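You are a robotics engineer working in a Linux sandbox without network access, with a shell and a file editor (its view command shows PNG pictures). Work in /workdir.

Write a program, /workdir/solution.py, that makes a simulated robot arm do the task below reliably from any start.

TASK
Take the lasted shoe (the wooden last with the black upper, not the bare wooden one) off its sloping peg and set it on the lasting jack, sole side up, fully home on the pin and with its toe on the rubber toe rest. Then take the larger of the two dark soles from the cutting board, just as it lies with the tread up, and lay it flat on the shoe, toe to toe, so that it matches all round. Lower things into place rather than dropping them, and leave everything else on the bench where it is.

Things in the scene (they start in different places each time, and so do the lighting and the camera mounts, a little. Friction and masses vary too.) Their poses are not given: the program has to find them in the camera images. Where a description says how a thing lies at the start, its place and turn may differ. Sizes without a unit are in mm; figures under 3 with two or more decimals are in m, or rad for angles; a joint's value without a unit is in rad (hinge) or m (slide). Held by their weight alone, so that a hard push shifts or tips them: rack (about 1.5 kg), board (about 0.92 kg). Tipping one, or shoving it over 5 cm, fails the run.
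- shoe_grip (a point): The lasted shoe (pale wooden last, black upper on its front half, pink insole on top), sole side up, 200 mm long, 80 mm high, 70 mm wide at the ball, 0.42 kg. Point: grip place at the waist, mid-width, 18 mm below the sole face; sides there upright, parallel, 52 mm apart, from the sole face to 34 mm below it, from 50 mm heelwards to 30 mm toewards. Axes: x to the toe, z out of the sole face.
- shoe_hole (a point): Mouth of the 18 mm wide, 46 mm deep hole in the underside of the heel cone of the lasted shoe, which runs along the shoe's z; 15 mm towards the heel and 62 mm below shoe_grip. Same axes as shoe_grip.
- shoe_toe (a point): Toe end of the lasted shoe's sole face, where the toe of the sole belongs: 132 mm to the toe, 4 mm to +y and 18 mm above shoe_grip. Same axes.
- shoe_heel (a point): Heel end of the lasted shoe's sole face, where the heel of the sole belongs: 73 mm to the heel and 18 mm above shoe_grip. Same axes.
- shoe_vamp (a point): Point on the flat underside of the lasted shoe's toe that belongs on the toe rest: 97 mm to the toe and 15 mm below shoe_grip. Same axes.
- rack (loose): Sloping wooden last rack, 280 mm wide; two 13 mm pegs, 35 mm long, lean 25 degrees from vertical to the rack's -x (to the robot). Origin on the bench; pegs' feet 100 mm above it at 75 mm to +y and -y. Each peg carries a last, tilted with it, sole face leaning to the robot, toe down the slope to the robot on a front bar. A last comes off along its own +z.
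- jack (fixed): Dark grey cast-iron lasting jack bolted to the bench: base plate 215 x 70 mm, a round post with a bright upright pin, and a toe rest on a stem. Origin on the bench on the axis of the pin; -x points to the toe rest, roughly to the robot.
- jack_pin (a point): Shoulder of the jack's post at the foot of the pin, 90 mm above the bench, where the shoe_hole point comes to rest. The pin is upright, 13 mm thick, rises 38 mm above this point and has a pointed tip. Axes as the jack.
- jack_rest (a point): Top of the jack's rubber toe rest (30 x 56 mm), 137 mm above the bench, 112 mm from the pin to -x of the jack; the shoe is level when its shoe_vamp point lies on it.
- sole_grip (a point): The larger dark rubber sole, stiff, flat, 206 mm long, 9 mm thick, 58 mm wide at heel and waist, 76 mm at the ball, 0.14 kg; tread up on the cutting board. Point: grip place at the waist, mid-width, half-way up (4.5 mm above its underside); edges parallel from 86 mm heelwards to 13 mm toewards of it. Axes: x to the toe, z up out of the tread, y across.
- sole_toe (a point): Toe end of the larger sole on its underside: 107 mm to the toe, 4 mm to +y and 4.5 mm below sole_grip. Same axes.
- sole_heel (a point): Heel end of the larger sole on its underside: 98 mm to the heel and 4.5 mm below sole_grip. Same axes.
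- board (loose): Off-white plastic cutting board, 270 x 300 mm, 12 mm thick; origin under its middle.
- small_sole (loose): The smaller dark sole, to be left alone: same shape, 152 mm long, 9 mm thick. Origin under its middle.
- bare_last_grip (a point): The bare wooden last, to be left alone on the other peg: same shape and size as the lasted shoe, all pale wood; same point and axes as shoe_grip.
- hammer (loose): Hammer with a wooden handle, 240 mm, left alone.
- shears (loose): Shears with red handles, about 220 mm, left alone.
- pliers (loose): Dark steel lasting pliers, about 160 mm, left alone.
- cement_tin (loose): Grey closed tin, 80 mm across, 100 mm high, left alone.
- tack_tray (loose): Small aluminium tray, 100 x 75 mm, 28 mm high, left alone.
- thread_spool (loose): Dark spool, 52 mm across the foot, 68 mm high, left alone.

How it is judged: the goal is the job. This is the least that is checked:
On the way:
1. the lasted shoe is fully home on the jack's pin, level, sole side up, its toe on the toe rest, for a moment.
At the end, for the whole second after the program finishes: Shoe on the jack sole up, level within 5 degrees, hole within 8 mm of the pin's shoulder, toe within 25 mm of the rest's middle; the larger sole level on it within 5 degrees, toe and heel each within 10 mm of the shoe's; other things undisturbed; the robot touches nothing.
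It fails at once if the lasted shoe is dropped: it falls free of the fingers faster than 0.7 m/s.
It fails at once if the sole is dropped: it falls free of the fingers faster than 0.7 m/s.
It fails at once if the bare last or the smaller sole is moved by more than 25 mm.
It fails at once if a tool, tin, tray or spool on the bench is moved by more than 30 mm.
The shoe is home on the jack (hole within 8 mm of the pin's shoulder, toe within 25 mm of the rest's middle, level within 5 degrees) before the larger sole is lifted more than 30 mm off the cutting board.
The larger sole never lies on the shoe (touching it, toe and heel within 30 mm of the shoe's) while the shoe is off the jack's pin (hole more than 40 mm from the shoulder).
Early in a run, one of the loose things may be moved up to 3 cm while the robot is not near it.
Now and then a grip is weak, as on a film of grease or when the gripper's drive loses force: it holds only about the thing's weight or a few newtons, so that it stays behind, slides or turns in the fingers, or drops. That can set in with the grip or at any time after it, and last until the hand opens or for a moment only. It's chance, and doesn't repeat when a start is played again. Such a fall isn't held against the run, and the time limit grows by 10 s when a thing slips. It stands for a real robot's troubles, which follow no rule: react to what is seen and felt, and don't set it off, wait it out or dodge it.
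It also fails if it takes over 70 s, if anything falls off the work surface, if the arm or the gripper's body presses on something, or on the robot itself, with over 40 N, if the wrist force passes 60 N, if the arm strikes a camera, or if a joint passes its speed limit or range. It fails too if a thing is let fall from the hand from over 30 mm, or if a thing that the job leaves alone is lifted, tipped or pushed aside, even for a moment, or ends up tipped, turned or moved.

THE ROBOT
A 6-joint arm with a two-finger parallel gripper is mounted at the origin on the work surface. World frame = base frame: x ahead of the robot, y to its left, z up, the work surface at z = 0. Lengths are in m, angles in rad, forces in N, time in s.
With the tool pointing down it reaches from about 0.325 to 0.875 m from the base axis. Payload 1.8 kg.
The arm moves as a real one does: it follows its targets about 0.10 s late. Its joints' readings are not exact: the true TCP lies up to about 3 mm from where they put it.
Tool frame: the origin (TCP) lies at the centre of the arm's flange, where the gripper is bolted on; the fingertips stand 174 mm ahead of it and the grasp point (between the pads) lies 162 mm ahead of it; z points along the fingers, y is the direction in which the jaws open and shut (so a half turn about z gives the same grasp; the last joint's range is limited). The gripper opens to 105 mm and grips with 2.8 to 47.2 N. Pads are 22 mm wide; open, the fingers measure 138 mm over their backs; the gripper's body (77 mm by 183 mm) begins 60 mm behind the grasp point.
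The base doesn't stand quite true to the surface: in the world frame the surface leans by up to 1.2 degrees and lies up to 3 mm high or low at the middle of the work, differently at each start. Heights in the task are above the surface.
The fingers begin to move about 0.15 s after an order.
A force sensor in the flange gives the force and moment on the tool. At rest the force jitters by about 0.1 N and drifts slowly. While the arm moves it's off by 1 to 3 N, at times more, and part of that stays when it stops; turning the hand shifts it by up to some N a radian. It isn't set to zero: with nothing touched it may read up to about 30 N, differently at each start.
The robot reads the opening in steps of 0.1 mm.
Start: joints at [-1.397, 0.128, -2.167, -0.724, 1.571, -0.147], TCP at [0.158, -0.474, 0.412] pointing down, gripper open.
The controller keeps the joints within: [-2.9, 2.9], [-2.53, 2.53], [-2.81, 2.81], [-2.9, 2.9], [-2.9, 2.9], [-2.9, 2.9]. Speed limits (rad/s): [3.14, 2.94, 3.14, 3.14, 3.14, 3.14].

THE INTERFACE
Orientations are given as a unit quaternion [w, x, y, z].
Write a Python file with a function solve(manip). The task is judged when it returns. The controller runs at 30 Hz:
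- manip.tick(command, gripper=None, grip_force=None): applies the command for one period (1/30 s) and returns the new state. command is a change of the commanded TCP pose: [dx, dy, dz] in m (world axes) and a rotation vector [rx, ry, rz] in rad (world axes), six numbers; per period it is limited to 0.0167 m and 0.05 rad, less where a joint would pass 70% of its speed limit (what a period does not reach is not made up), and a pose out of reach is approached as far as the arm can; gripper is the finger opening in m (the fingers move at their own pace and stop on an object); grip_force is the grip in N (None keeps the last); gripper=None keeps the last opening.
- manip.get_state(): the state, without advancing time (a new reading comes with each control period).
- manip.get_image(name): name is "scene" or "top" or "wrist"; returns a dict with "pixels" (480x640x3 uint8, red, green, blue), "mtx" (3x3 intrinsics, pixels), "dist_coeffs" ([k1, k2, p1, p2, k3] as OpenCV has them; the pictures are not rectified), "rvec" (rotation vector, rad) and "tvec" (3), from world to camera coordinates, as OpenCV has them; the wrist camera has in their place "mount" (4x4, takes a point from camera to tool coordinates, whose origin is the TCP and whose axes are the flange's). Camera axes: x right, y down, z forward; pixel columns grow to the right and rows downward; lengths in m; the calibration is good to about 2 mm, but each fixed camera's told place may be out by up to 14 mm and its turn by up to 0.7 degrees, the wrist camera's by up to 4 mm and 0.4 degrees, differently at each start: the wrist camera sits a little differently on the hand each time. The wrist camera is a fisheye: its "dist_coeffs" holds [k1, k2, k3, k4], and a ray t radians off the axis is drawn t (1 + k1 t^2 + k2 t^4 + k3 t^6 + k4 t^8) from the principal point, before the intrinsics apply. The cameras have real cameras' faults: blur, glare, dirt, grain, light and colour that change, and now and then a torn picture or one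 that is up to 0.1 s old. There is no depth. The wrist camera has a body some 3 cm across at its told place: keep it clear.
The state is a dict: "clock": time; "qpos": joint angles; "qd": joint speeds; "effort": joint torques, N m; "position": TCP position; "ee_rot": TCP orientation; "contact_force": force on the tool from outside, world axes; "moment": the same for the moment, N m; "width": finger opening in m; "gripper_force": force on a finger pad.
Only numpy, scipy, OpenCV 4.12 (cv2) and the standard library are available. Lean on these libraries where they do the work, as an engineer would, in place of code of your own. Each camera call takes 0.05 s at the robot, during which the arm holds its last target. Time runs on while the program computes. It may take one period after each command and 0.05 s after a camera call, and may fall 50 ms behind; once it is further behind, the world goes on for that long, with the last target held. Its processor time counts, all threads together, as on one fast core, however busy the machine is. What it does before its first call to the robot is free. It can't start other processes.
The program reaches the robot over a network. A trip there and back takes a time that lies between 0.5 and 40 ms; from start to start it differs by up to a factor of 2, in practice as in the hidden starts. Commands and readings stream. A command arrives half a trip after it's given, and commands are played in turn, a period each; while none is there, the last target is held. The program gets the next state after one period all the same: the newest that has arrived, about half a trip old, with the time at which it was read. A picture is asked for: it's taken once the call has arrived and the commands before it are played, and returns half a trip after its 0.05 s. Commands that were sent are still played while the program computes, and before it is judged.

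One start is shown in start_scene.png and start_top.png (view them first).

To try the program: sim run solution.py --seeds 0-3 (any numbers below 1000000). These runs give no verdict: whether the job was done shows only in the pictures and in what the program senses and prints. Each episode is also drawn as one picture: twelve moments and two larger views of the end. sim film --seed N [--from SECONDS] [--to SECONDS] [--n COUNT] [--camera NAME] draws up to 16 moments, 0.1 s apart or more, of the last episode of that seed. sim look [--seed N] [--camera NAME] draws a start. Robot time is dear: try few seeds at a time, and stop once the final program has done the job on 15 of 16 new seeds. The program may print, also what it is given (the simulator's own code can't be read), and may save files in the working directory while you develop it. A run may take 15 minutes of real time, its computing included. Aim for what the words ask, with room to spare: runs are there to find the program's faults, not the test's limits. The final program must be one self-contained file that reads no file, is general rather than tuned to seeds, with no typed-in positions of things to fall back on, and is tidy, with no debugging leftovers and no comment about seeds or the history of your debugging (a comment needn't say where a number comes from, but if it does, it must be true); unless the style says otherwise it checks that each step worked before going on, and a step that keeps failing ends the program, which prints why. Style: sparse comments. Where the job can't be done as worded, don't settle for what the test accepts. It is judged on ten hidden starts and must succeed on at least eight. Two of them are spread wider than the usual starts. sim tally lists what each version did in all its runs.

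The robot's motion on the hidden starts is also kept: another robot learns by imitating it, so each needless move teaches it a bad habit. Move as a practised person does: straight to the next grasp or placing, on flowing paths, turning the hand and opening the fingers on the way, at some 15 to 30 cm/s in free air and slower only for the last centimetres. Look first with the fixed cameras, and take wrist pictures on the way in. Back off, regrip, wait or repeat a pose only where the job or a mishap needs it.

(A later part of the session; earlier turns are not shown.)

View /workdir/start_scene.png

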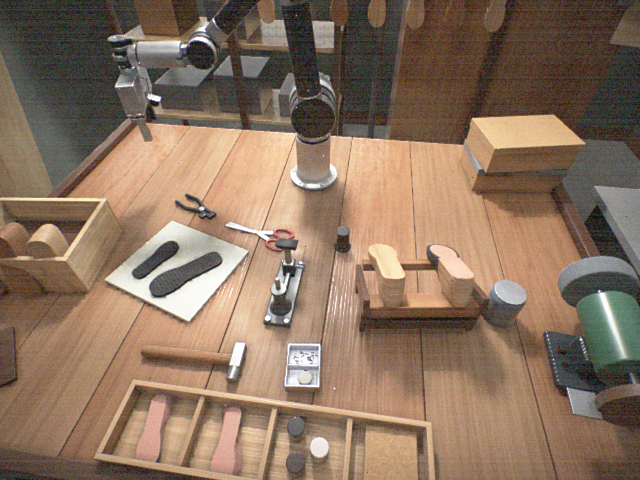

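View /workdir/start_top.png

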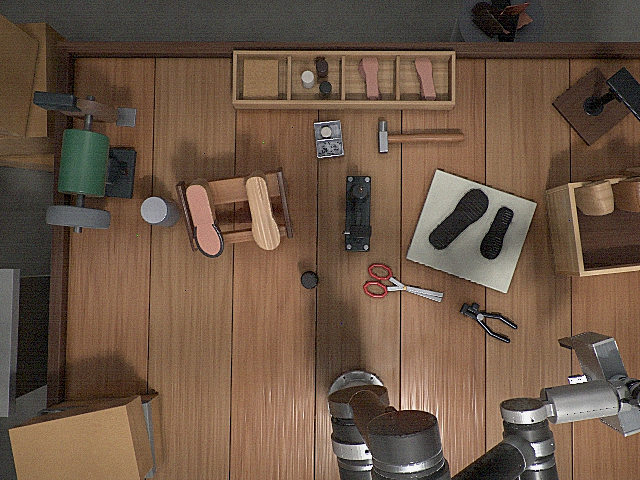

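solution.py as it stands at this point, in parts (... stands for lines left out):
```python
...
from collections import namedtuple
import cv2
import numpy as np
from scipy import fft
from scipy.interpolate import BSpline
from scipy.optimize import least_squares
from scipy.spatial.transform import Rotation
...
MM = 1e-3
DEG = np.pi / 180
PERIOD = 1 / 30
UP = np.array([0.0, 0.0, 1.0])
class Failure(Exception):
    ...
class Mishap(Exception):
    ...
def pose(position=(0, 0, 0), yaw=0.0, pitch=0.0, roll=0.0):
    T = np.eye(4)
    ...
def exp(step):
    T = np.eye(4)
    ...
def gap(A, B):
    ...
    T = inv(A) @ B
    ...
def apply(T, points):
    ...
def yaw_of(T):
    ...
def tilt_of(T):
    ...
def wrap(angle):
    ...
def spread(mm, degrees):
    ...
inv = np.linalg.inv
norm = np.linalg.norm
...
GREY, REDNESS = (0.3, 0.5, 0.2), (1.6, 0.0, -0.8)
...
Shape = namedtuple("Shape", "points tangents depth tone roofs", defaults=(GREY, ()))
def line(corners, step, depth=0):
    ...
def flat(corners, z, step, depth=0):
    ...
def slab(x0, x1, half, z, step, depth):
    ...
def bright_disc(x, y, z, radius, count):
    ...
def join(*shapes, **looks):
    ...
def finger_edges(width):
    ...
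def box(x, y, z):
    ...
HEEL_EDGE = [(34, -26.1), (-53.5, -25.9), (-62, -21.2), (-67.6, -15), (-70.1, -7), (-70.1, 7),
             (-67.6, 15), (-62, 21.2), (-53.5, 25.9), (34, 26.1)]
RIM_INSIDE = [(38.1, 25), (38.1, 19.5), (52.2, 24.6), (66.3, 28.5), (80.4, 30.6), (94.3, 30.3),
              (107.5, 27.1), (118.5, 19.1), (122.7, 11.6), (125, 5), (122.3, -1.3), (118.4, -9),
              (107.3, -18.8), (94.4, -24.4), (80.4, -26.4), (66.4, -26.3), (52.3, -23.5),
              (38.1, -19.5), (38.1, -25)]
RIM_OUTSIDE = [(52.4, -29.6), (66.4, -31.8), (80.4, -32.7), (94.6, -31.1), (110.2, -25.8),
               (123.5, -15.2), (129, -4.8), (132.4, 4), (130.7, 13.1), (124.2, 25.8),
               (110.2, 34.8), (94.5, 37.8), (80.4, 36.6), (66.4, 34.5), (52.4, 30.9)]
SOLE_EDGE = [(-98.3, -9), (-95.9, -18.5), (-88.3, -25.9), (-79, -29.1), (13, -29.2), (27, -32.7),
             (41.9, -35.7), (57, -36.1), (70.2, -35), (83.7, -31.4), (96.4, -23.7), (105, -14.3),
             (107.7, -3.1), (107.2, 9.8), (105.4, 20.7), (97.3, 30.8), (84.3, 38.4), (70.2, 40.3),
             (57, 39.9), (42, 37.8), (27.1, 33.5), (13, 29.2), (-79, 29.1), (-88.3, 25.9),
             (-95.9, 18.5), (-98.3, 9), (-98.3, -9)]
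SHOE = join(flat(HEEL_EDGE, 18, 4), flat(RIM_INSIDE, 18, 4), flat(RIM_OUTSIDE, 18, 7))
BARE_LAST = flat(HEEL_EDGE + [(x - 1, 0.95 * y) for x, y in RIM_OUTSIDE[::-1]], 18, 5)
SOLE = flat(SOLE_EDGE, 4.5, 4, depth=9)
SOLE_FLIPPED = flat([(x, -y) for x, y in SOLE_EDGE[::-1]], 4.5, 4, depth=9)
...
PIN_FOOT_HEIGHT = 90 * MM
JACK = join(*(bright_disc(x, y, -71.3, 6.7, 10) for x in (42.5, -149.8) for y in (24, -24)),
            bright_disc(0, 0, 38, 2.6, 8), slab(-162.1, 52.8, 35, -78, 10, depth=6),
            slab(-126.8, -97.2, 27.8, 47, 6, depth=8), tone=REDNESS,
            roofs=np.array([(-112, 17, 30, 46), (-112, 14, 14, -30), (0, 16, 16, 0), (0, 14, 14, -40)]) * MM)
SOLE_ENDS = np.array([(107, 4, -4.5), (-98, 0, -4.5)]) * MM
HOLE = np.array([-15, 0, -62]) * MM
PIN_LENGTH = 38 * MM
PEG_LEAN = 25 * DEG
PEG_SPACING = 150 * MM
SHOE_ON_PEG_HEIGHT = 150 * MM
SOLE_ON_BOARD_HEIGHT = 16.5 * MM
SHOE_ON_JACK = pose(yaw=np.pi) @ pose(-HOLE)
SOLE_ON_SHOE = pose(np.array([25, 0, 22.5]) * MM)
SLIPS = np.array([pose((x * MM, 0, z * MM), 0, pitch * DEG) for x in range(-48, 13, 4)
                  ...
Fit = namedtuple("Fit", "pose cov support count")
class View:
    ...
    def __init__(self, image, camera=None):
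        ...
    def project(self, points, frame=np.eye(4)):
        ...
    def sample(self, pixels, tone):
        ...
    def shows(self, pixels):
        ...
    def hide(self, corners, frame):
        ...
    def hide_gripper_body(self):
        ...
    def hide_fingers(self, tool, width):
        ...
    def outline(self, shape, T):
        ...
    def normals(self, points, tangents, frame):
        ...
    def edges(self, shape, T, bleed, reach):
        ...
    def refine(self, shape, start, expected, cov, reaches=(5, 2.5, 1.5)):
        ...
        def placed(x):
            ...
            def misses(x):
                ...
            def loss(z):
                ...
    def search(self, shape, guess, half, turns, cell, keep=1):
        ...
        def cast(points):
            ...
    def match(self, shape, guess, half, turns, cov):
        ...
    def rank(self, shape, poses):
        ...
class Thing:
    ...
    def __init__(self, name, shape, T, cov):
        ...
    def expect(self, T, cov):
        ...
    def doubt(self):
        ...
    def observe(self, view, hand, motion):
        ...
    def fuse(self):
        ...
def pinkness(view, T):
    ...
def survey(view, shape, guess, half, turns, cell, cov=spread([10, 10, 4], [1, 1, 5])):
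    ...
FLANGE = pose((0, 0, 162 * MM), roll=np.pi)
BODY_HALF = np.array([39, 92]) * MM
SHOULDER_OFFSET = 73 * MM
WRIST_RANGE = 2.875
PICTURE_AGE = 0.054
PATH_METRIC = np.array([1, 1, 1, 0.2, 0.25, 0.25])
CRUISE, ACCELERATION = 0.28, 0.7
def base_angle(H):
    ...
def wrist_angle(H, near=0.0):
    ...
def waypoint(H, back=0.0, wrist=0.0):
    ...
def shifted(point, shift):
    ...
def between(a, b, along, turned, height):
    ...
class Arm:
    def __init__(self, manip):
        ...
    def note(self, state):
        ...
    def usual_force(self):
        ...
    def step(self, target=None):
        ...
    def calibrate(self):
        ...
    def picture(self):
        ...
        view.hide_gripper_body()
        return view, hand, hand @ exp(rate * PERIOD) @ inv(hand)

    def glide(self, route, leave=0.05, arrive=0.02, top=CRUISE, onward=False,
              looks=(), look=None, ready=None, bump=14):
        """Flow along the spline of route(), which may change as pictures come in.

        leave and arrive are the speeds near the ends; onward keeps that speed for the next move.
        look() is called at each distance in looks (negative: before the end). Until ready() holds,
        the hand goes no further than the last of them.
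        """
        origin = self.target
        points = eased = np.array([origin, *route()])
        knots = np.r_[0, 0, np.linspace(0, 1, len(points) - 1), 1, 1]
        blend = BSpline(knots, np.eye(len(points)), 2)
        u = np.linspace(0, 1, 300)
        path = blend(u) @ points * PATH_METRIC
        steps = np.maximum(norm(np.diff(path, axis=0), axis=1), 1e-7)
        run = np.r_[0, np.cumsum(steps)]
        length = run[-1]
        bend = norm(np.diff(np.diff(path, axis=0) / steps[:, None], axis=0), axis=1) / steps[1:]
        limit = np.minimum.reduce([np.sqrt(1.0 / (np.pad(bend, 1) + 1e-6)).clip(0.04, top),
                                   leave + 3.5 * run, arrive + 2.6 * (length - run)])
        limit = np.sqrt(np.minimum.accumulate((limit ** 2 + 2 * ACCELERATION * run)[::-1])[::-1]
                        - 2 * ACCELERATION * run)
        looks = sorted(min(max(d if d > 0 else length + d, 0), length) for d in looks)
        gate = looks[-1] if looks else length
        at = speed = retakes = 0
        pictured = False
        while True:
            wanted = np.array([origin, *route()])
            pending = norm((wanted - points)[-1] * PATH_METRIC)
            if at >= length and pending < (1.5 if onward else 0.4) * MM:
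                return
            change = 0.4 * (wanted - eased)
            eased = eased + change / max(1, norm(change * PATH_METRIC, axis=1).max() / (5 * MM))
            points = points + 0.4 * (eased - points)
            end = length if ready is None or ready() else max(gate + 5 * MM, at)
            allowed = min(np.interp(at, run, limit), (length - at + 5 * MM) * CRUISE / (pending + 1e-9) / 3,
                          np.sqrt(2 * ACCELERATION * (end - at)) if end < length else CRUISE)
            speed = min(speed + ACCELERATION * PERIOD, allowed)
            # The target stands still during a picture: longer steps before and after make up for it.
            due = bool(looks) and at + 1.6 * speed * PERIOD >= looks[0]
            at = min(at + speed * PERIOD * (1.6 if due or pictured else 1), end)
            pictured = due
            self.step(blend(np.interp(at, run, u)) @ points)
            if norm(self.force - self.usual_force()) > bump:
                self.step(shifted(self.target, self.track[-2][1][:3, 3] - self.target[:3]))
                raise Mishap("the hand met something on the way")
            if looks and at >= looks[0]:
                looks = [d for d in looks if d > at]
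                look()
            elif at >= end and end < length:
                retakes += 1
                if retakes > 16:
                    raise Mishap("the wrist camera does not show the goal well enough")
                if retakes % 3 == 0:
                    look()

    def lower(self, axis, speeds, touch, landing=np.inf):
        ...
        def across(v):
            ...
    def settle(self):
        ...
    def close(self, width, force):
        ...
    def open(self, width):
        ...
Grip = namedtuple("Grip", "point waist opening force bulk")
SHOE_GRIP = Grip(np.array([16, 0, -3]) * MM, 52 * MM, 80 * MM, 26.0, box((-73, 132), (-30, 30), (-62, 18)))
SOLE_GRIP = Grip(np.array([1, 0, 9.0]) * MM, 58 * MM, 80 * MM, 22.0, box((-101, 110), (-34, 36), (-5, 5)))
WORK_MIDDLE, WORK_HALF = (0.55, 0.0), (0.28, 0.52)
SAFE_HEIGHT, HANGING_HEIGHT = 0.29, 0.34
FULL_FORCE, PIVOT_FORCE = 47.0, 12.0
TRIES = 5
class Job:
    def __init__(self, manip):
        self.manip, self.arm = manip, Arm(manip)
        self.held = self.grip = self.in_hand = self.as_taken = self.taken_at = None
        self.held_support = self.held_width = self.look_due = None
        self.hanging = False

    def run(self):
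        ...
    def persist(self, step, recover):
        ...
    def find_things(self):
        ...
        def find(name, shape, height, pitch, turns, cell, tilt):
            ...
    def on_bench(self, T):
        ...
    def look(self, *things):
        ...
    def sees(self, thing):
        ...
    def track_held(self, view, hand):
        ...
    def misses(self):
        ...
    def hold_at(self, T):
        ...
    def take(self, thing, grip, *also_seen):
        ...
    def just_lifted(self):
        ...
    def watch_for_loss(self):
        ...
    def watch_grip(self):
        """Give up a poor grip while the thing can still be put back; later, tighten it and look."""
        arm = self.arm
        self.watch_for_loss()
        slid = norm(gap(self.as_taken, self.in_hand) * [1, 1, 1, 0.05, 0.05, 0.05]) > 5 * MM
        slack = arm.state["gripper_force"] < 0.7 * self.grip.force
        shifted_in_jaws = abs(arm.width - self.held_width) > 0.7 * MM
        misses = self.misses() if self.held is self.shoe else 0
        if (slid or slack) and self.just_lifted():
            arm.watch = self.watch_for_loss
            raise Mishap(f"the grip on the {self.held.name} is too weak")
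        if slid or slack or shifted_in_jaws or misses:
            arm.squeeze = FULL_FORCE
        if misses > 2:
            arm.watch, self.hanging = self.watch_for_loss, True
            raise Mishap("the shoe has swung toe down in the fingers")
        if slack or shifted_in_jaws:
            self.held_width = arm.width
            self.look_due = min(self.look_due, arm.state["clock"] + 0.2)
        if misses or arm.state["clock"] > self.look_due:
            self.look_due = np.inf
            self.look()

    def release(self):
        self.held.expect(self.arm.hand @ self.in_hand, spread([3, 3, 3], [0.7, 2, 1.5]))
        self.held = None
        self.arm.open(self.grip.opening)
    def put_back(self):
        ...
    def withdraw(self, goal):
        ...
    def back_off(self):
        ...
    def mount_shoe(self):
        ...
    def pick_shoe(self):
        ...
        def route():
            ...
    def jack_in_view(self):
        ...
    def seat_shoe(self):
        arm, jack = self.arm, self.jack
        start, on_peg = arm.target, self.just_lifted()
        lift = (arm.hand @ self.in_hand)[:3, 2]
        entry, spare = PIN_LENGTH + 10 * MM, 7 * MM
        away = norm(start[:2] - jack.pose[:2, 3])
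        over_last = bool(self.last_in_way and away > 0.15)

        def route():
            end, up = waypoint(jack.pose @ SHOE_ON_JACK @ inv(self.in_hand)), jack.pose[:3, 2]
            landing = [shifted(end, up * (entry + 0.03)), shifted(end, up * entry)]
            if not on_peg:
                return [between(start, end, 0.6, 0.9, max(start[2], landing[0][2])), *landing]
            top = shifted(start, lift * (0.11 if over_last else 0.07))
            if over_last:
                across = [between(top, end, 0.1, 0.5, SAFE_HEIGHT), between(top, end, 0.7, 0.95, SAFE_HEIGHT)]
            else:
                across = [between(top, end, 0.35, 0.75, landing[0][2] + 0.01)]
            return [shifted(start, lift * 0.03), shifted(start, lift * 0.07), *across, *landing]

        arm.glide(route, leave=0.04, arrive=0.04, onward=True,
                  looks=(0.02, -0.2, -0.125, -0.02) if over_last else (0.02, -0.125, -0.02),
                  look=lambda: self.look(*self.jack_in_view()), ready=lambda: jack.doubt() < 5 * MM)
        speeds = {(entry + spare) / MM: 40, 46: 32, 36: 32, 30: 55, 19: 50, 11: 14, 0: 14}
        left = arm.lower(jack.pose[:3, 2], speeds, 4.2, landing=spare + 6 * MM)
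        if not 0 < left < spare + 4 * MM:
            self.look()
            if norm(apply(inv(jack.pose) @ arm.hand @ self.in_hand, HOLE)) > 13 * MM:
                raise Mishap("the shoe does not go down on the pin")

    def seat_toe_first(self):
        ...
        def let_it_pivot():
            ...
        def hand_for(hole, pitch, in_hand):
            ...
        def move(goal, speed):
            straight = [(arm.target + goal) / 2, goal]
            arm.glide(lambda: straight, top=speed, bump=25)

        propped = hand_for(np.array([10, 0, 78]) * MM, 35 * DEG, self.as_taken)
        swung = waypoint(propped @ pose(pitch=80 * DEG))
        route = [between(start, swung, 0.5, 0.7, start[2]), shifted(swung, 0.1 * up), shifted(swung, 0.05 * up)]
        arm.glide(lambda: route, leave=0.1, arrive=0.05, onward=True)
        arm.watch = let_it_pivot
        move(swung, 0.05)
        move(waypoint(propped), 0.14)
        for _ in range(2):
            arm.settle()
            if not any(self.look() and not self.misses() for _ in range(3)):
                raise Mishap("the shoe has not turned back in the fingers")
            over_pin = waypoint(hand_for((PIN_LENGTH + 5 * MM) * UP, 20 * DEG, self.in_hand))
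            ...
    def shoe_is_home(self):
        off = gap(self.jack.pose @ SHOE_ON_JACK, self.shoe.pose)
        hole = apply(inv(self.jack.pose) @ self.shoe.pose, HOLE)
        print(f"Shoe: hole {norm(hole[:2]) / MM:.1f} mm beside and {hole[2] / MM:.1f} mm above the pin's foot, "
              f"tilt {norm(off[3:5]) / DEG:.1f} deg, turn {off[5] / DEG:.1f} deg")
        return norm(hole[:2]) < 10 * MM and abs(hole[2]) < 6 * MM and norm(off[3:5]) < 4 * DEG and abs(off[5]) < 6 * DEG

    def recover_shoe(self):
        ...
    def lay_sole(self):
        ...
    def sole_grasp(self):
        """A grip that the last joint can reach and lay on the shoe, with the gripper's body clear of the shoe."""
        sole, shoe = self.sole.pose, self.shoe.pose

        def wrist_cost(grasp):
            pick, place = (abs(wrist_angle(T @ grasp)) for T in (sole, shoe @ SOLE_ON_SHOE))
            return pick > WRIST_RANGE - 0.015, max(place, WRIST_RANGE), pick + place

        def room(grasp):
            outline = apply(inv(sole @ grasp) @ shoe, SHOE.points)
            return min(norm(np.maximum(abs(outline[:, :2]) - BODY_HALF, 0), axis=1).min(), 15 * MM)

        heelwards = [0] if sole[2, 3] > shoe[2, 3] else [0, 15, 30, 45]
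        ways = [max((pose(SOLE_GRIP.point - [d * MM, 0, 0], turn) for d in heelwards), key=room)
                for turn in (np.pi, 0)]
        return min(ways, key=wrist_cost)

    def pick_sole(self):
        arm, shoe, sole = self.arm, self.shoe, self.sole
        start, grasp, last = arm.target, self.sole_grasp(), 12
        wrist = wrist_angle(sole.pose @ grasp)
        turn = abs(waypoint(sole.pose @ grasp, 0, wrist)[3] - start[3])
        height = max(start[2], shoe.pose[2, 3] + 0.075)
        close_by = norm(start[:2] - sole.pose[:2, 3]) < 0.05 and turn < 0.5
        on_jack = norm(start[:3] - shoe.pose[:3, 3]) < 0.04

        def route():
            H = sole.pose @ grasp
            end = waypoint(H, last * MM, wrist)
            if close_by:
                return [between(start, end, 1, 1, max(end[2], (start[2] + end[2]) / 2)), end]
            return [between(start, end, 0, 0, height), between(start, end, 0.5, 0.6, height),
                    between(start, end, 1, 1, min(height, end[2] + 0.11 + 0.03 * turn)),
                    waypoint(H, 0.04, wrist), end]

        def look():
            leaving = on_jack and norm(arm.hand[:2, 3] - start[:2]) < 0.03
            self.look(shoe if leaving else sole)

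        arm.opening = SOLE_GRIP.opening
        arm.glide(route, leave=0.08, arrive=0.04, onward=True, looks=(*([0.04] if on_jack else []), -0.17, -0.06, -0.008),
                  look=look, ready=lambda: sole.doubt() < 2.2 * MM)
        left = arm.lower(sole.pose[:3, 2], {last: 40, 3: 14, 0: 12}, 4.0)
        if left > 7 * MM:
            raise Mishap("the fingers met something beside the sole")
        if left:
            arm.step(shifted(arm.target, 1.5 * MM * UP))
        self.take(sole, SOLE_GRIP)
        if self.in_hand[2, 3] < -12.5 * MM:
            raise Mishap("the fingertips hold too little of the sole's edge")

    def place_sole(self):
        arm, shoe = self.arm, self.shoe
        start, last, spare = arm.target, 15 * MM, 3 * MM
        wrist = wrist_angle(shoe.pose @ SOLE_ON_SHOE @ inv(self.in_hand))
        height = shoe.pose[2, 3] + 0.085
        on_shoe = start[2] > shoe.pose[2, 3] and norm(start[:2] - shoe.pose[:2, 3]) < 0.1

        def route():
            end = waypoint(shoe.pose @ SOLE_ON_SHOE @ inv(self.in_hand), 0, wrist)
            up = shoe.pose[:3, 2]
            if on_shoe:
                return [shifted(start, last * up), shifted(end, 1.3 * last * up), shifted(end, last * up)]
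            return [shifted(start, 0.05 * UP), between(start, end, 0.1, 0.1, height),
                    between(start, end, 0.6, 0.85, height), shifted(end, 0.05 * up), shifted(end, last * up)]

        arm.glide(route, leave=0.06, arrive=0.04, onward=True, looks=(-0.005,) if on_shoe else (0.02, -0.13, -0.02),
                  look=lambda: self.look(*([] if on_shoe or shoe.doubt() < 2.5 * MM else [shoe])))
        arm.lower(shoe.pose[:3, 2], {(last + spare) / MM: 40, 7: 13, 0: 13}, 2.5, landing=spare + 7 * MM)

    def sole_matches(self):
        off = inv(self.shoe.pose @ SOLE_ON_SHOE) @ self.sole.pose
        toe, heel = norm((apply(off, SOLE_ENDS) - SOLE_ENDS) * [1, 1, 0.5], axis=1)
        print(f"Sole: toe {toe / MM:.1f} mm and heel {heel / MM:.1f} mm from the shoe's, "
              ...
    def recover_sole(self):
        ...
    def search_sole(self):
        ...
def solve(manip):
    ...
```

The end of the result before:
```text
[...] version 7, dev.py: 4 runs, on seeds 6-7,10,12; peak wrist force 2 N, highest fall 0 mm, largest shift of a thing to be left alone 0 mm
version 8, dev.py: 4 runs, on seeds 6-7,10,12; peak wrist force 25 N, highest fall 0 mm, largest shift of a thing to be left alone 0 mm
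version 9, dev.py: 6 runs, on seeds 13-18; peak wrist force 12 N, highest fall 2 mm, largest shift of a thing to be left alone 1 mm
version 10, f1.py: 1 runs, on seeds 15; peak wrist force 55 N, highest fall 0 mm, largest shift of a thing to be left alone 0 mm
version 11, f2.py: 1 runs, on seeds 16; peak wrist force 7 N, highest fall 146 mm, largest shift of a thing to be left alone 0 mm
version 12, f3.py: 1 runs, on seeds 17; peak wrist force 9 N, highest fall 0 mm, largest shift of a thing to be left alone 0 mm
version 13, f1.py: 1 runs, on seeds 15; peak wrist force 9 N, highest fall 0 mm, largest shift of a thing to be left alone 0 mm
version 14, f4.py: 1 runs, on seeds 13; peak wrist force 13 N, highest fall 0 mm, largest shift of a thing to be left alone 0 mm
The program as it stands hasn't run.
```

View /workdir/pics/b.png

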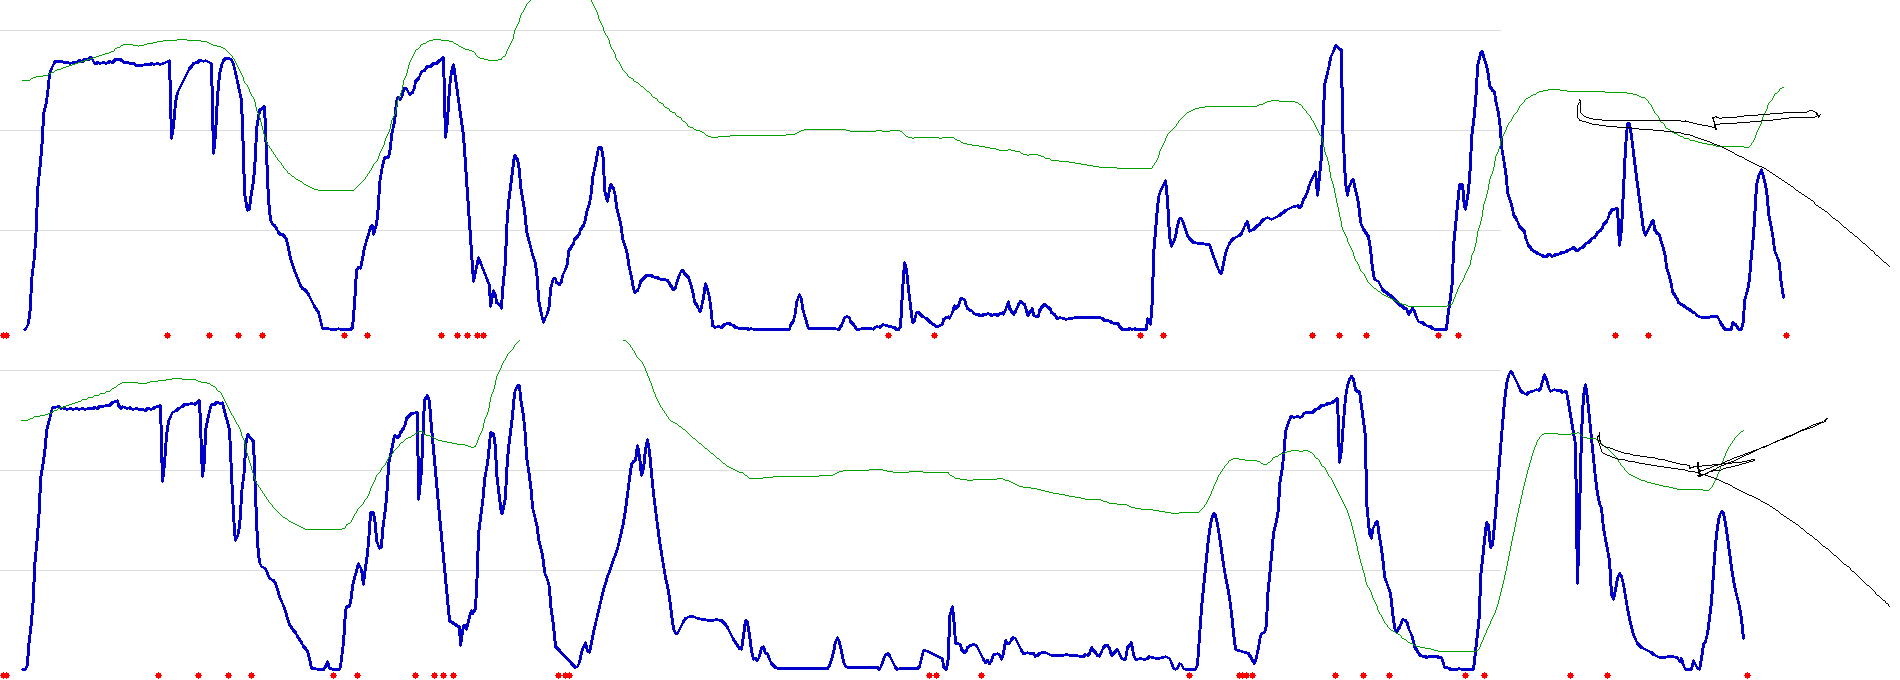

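```bash
cd /workdir && python3 - <<'E'
s=open('solution.py').read()
def rep(a,b):
    global s
    assert s.count(a)==1,a
    s=s.replace(a,b)
rep("""        print(f"Shoe: hole {norm(hole[:2]) / MM:.1f} mm beside and {hole[2] / MM:.1f} mm above the pin's foot, "
              f"tilt {norm(off[3:5]) / DEG:.1f} deg, turn {off[5] / DEG:.1f} deg")
        return norm(hole[:2]) < 10 * MM and abs(hole[2]) < 6 * MM and norm(off[3:5]) < 4 * DEG and abs(off[5]) < 6 * DEG
""","""        beside, above, tilt, turn = norm(hole[:2]) / MM, hole[2] / MM, norm(off[3:5]) / DEG, off[5] / DEG
        print(f"Shoe: hole {beside:.1f} mm beside and {above:.1f} mm above the pin's foot, "
              f"tilt {tilt:.1f} deg, turn {turn:.1f} deg")
        return beside < 10 and abs(above) < 6 and tilt < 4 and abs(turn) < 6
""")
rep('''"""A grip that the last joint can reach and lay on the shoe, with the gripper's body clear of the shoe."""''',
    '''"""A grip that the last joint can reach and lay on the shoe, the gripper's body clear of it."""''')
rep("""        arm.glide(route, leave=0.08, arrive=0.04, onward=True, looks=(*([0.04] if on_jack else []), -0.17, -0.06, -0.008),
                  look=look, ready=lambda: sole.doubt() < 2.2 * MM)
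""","""        looks = ([0.04] if on_jack else []) + [-0.17, -0.06, -0.008]
        arm.glide(route, leave=0.08, arrive=0.04, onward=True, looks=looks, look=look,
                  ready=lambda: sole.doubt() < 2.2 * MM)
""")
rep("""        arm.glide(route, leave=0.06, arrive=0.04, onward=True, looks=(-0.005,) if on_shoe else (0.02, -0.13, -0.02),
""","""        arm.glide(route, leave=0.06, arrive=0.04, onward=True,
                  looks=(-0.005,) if on_shoe else (0.02, -0.13, -0.02),
""")
rep("""            if not any(self.look() and not self.misses() for _ in range(3)):
                raise Mishap("the shoe has not turned back in the fingers")
""","""            self.look()
            if self.misses():
                self.look()
            if self.misses():
                raise Mishap("the shoe has not turned back in the fingers")
""")
rep("""        self.held_support = self.held_width = self.look_due = None
        self.hanging = False
""","""        self.held_support, self.held_width, self.look_due = [], None, np.inf
        self.hanging = False
        self.shoe = self.sole = self.jack = self.on_peg = self.last_in_way = None
""")
rep("        leave and arrive are the speeds near the ends; onward keeps that speed for the next move.","        leave and arrive are the speeds near the ends, top between; onward hands over without a stop.")
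open('solution.py','w').write(s)
E
sed -n 612,945p solution.py; python3 - <<'E'
import re,collections
s=open('/workdir/solution.py').read()
c=collections.Counter(re.findall(r'[A-Za-z_]\w*',s))
print([n for n in re.findall(r'def (\w+)',s)+re.findall(r'^([A-Z_]+)\b',s,re.M) if c[n]<2])
E
```

```text


# ---------------------------------------------------------------- job

Grip = namedtuple("Grip", "point waist opening force bulk")
SHOE_GRIP = Grip(np.array([16, 0, -3]) * MM, 52 * MM, 80 * MM, 26.0, box((-73, 132), (-30, 30), (-62, 18)))
SOLE_GRIP = Grip(np.array([1, 0, 9.0]) * MM, 58 * MM, 80 * MM, 22.0, box((-101, 110), (-34, 36), (-5, 5)))
WORK_MIDDLE, WORK_HALF = (0.55, 0.0), (0.28, 0.52)
SAFE_HEIGHT, HANGING_HEIGHT = 0.29, 0.34
FULL_FORCE, PIVOT_FORCE = 47.0, 12.0
TRIES = 5


class Job:
    def __init__(self, manip):
        self.manip, self.arm = manip, Arm(manip)
        self.held = self.grip = self.in_hand = self.as_taken = self.taken_at = None
        self.held_support, self.held_width, self.look_due = [], None, np.inf
        self.hanging = False
        self.shoe = self.sole = self.jack = self.on_peg = self.last_in_way = None

    def run(self):
        self.arm.calibrate()
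        self.find_things()
        self.persist(self.mount_shoe, self.recover_shoe)
        self.shoe.expect(self.on_bench(self.shoe.pose), spread([1.5, 1.5, 2], [0.3, 0.3, 0.6]))
        self.sole.expect(self.on_bench(self.sole.pose), self.sole.cov)
        self.persist(self.lay_sole, self.recover_sole)
        print("Done: the shoe is home on the jack and the sole lies on it.")

    def persist(self, step, recover):
        """Run a step, recovering after each mishap; recover() may find that the step is done after all."""
        for attempt in range(TRIES):
            try:
                if not (attempt and recover()):
                    step()
                return
            except Mishap as mishap:
                why = mishap
                print(f"{self.arm.state['clock']:.1f} s: {why}")
        raise Failure(f"{TRIES} tries failed; at the last, {why}")

    # ---- seeing

    def find_things(self):
        views = [View(self.manip.get_image("top"))]

        def find(name, shape, height, pitch, turns, cell, tilt):
            fits = []
            for k, camera in enumerate(("top", "scene", "top", "scene")):
                if k == len(views):
                    views.append(View(self.manip.get_image(camera)))
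                fits.append(survey(views[k], shape, pose((*WORK_MIDDLE, height), 0, pitch),
                                   WORK_HALF, turns, cell * MM))
                if fits[-1].support > (0.85 if shape is SOLE else 0.68):
                    break
            best = max(fits, key=lambda fit: fit.support)
            if best.support < 0.5:
                raise Failure(f"the fixed cameras do not show the {name}")
            return Thing(name, shape, pose((*best.pose[:2, 3], height), yaw_of(best.pose), pitch),
                         spread([18, 18, 8], [*tilt, 3]))

        self.sole = find("sole", SOLE, SOLE_ON_BOARD_HEIGHT, 0, np.arange(0, 360, 6), 5, (0.3, 0.4))
        views[0].hide(box((-110, 120), (-50, 50), (0,)), self.sole.pose)
        self.shoe = find("shoe", SHOE, SHOE_ON_PEG_HEIGHT, PEG_LEAN, np.arange(108, 253, 4), 3, (0.4, 1))
        self.jack = find("jack", JACK, PIN_FOOT_HEIGHT, 0, np.arange(-72, 73, 4), 3, (0.8, 0.8))

        self.on_peg = self.shoe.pose
        towards_jack = np.sign(gap(self.shoe.pose, self.jack.pose)[1])
        near, far = (views[0].match(BARE_LAST, self.shoe.pose @ pose((0, side * PEG_SPACING, 0)), 20 * MM,
                                    [-8, -4, 0, 4, 8], spread([10, 10, 4], [1, 1, 5])).support
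                     for side in (towards_jack, -towards_jack))
        self.last_in_way = far < near + 0.15

    def on_bench(self, T):
        """The pose T laid parallel to the bench, whose lean the jack shows."""
        level = self.jack.pose @ pose(yaw=yaw_of(T) - yaw_of(self.jack.pose))
        level[:3, 3] = T[:3, 3]
        return level

    def look(self, *things):
        view, hand, motion = self.arm.picture()
        if self.held:
            self.track_held(view, hand)
            view.hide(self.grip.bulk, hand @ self.in_hand)
        view.hide_fingers(hand @ FLANGE, self.arm.width)
        return all([thing.observe(view, hand, motion) for thing in things])

    def sees(self, thing):
        return any(self.look(thing) for _ in range(3))

    def track_held(self, view, hand):
        """Measure the held thing's pose in the hand, following it if it has slid or turned."""
        shape, T = self.held.shape, hand @ self.in_hand
        fit = view.refine(shape, T, T, spread([3, 1, 3], [0.3, 2, 1]), (4, 2, 1.5))
        alarmed = self.arm.squeeze != self.grip.force
        if fit.support < (0.8 if alarmed else 0.62) * max(self.held_support, default=0.85):
            others = [view.refine(shape, T, T, spread([8, 1, 8], [0.3, 8, 1]), (12, 8, 5, 3, 2, 1.5))
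                      for T in view.rank(shape, hand @ SLIPS @ self.as_taken)[:2]]
            other = max(others, key=lambda fit: fit.support)
            if other.support > max(fit.support + 0.15, 0.6) and other.count > 0.7 * fit.count:
                fit = other
        self.held_support.append(fit.support)
        if fit.support > 0.5:
            self.hold_at(inv(hand) @ fit.pose)

    def misses(self):
        """How many pictures in a row have not shown the held thing as the earlier ones did."""
        return int(np.argmax(np.array(self.held_support[::-1]) >= 0.55 * max(self.held_support)))

    def hold_at(self, T):
        """The jaws keep a thing centred and upright between them."""
        yaw, pitch, _ = Rotation.from_matrix(T[:3, :3]).as_euler("ZYX")
        self.in_hand = pose(T[:3, 3] * [1, 0, 1], yaw, pitch)

    # ---- handling

    def take(self, thing, grip, *also_seen):
        arm = self.arm
        arm.close(grip.waist - 16 * MM, grip.force)
        if abs(arm.width - grip.waist) > 5 * MM:
            raise Mishap(f"the fingers closed to {arm.width / MM:.0f} mm, not on the {thing.name}'s waist")
        self.held, self.grip, self.taken_at = thing, grip, arm.target
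        self.held_support, self.hanging = [], False
        self.hold_at(inv(arm.hand) @ thing.pose)
        self.as_taken = self.in_hand
        self.look(*also_seen)
        self.as_taken = self.in_hand
        self.held_width, self.look_due = arm.width, np.inf
        arm.watch = self.watch_grip
        self.watch_grip()

    def just_lifted(self):
        return norm(self.arm.hand[:3, 3] - self.taken_at[:3]) < 32 * MM

    def watch_for_loss(self):
        if self.arm.width < self.grip.waist - 5 * MM:
            name = self.held.name
            self.held, self.arm.watch, self.arm.opening = None, lambda: None, self.grip.opening
            raise Mishap(f"the {name} slipped out of the fingers")

    def watch_grip(self):
        """Give up a poor grip while the thing can still be put back; later, tighten it and look."""
        arm = self.arm
        self.watch_for_loss()
        slid = norm(gap(self.as_taken, self.in_hand) * [1, 1, 1, 0.05, 0.05, 0.05]) > 5 * MM
        slack = arm.state["gripper_force"] < 0.7 * self.grip.force
        shifted_in_jaws = abs(arm.width - self.held_width) > 0.7 * MM
        misses = self.misses() if self.held is self.shoe else 0
        if (slid or slack) and self.just_lifted():
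            arm.watch = self.watch_for_loss
            raise Mishap(f"the grip on the {self.held.name} is too weak")
        if slid or slack or shifted_in_jaws or misses:
            arm.squeeze = FULL_FORCE
        if misses > 2:
            arm.watch, self.hanging = self.watch_for_loss, True
            raise Mishap("the shoe has swung toe down in the fingers")
        if slack or shifted_in_jaws:
            self.held_width = arm.width
            self.look_due = min(self.look_due, arm.state["clock"] + 0.2)
        if misses or arm.state["clock"] > self.look_due:
            self.look_due = np.inf
            self.look()

    def release(self):
        self.held.expect(self.arm.hand @ self.in_hand, spread([3, 3, 3], [0.7, 2, 1.5]))
        self.held = None
        self.arm.open(self.grip.opening)

    def put_back(self):
        """Set a barely lifted thing down again where it lay."""
        arm = self.arm
        lifted = (arm.target - self.taken_at)[:3]
        if norm(lifted) > 2 * MM:
            arm.lower(lifted / norm(lifted), {norm(lifted) / MM: 50, 0: 15}, 9.0)
        self.held = None
        arm.open(self.grip.opening)

    def withdraw(self, goal):
        """Leave along the fingers, then pass over everything to the goal."""
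        start, axis = self.arm.target, self.arm.hand[:3, 2]
        climb = np.clip(goal[2] - start[2], 0.004, 0.08)
        route = [shifted(start, axis * climb / 2), goal]
        if norm((goal - start)[:2]) > 0.05:
            route[1:1] = [between(start, goal, 0.1, 0.1, max(goal[2], start[2]))]
        self.arm.glide(lambda: route, leave=0.08, arrive=0.06, bump=30)
        self.arm.settle()

    def back_off(self):
        self.withdraw(shifted(self.arm.target, 0.06 * self.arm.hand[:3, 2]))

    # ---- the shoe

    def mount_shoe(self):
        if not self.held:
            self.pick_shoe()
        if self.hanging:
            self.seat_toe_first()
        else:
            self.seat_shoe()
        self.release()
        if not (self.look(self.shoe) and self.shoe_is_home()):
            self.back_off()
            self.shoe.expect(self.shoe.pose, spread(6, [0.7, 3, 3]))
            if not (self.sees(self.shoe) and self.shoe_is_home()):
                raise Mishap("the shoe is not home on the jack")

    def pick_shoe(self):
        arm, shoe = self.arm, self.shoe
        start, grasp, last = arm.target, pose(SHOE_GRIP.point, np.pi), 15
        away = norm(start[:3] - shoe.pose[:3, 3])

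        def route():
            H = shoe.pose @ grasp
            if away < 0.2:
                return [waypoint(H, min(0.08, max(away / 2, last * MM))), waypoint(H, last * MM)]
            middle = between(start, waypoint(H, 0.11), 0.5, 0.6, SAFE_HEIGHT)
            middle[:2] *= max(1, 0.5 / norm(middle[:2]))
            return [middle, waypoint(H, 0.16), waypoint(H, 0.06), waypoint(H, last * MM)]

        arm.opening = SHOE_GRIP.opening
        arm.glide(route, leave=CRUISE, arrive=0.055, onward=True, looks=(-0.42, -0.24, -0.11, -0.04),
                  look=lambda: self.look(shoe, *self.jack_in_view()), ready=lambda: shoe.doubt() < 3.5 * MM)
        if arm.lower(shoe.pose[:3, 2], {last: 55, 0: 18}, 6.0) > 8 * MM:
            raise Mishap("the fingers met something beside the shoe")
        self.take(shoe, SHOE_GRIP, *self.jack_in_view())

    def jack_in_view(self):
        here = self.arm.hand[:3, 3]
        screened = self.last_in_way and norm(here[:2] - self.on_peg[:2, 3]) < 0.1
        return [] if screened or norm(here[:2] - self.jack.pose[:2, 3]) < 0.04 else [self.jack]

    def seat_shoe(self):
        arm, jack = self.arm, self.jack
        start, on_peg = arm.target, self.just_lifted()
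        lift = (arm.hand @ self.in_hand)[:3, 2]
        entry, spare = PIN_LENGTH + 10 * MM, 7 * MM
        away = norm(start[:2] - jack.pose[:2, 3])
        over_last = bool(self.last_in_way and away > 0.15)

        def route():
            end, up = waypoint(jack.pose @ SHOE_ON_JACK @ inv(self.in_hand)), jack.pose[:3, 2]
            landing = [shifted(end, up * (entry + 0.03)), shifted(end, up * entry)]
            if not on_peg:
                return [between(start, end, 0.6, 0.9, max(start[2], landing[0][2])), *landing]
            top = shifted(start, lift * (0.11 if over_last else 0.07))
            if over_last:
                across = [between(top, end, 0.1, 0.5, SAFE_HEIGHT), between(top, end, 0.7, 0.95, SAFE_HEIGHT)]
            else:
                across = [between(top, end, 0.35, 0.75, landing[0][2] + 0.01)]
            return [shifted(start, lift * 0.03), shifted(start, lift * 0.07), *across, *landing]

        arm.glide(route, leave=0.04, arrive=0.04, onward=True,
                  looks=(0.02, -0.2, -0.125, -0.02) if over_last else (0.02, -0.125, -0.02),
                  look=lambda: self.look(*self.jack_in_view()), ready=lambda: jack.doubt() < 5 * MM)
        speeds = {(entry + spare) / MM: 40, 46: 32, 36: 32, 30: 55, 19: 50, 11: 14, 0: 14}
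        left = arm.lower(jack.pose[:3, 2], speeds, 4.2, landing=spare + 6 * MM)
        if not 0 < left < spare + 4 * MM:
            self.look()
            if norm(apply(inv(jack.pose) @ arm.hand @ self.in_hand, HOLE)) > 13 * MM:
                raise Mishap("the shoe does not go down on the pin")

    def seat_toe_first(self):
        """Prop the toe of a hanging shoe on the rest, turn the hand back on it, then lower the heel."""
        arm, jack = self.arm, self.jack
        start, up, zero = arm.target, jack.pose[:3, 2], arm.usual_force()

        def let_it_pivot():
            self.watch_for_loss()
            if norm(arm.force - zero) > 7:
                arm.squeeze = PIVOT_FORCE

        def hand_for(hole, pitch, in_hand):
            return jack.pose @ pose(hole, np.pi, pitch) @ pose(-HOLE) @ inv(in_hand)

        def move(goal, speed):
            straight = [(arm.target + goal) / 2, goal]
            arm.glide(lambda: straight, top=speed, bump=25)

        propped = hand_for(np.array([10, 0, 78]) * MM, 35 * DEG, self.as_taken)
        swung = waypoint(propped @ pose(pitch=80 * DEG))
        route = [between(start, swung, 0.5, 0.7, start[2]), shifted(swung, 0.1 * up), shifted(swung, 0.05 * up)]
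        arm.glide(lambda: route, leave=0.1, arrive=0.05, onward=True)
        arm.watch = let_it_pivot
        move(swung, 0.05)
        move(waypoint(propped), 0.14)
        for _ in range(2):
            arm.settle()
            self.look()
            if self.misses():
                self.look()
            if self.misses():
                raise Mishap("the shoe has not turned back in the fingers")
            over_pin = waypoint(hand_for((PIN_LENGTH + 5 * MM) * UP, 20 * DEG, self.in_hand))
            move(over_pin, 0.05)
        self.hanging = False
        way = arm.target[:3] - hand_for((0, 0, 0), 0, self.in_hand)[:3, 3]
        left = arm.lower(way / norm(way), {norm(way) / MM + 4: 18, 0: 12}, 9.0, landing=10 * MM)
        if left > 12 * MM:
            raise Mishap("the shoe does not go down on the pin")
        self.hold_at(inv(arm.hand) @ jack.pose @ SHOE_ON_JACK)

    def shoe_is_home(self):
        off = gap(self.jack.pose @ SHOE_ON_JACK, self.shoe.pose)
        hole = apply(inv(self.jack.pose) @ self.shoe.pose, HOLE)
        beside, above, tilt, turn = norm(hole[:2]) / MM, hole[2] / MM, norm(off[3:5]) / DEG, off[5] / DEG
        print(f"Shoe: hole {beside:.1f} mm beside and {above:.1f} mm above the pin's foot, "
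              f"tilt {tilt:.1f} deg, turn {turn:.1f} deg")
        return beside < 10 and abs(above) < 6 and tilt < 4 and abs(turn) < 6

    def recover_shoe(self):
        arm, shoe, jack = self.arm, self.shoe, self.jack
        if self.held and self.just_lifted():
            self.put_back()
        if self.held and self.hanging:
            self.withdraw(np.r_[arm.target[:2], HANGING_HEIGHT, arm.target[3:]])
            return False
        if self.held:
            arm.watch, arm.squeeze = self.watch_grip, FULL_FORCE
            side = -np.sign(gap(jack.pose, self.on_peg)[1])
            aside = waypoint(jack.pose @ pose((0, 0.16 * side, 0)) @ SHOE_ON_JACK @ inv(self.in_hand))
            self.withdraw(np.r_[aside[:2], max(arm.target[2], aside[2] + 0.1), aside[3:]])
            jack.expect(jack.pose, spread(8, [0.5, 0.5, 1]))
            self.sees(jack)
            return False
        arm.open(SHOE_GRIP.opening)
        for T in sorted((self.on_peg, jack.pose @ SHOE_ON_JACK), key=lambda T: norm(T[:3, 3] - arm.target[:3])):
            if norm(T[:3, 3] - arm.target[:3]) < 0.05:
                self.back_off()
            shoe.expect(T, spread([15, 15, 10], [1, 4, 4]))
            if not self.sees(shoe):
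                self.withdraw(waypoint(T @ pose(SHOE_GRIP.point, np.pi), 0.14))
                self.sees(shoe)
            if shoe.sightings:
[]
```

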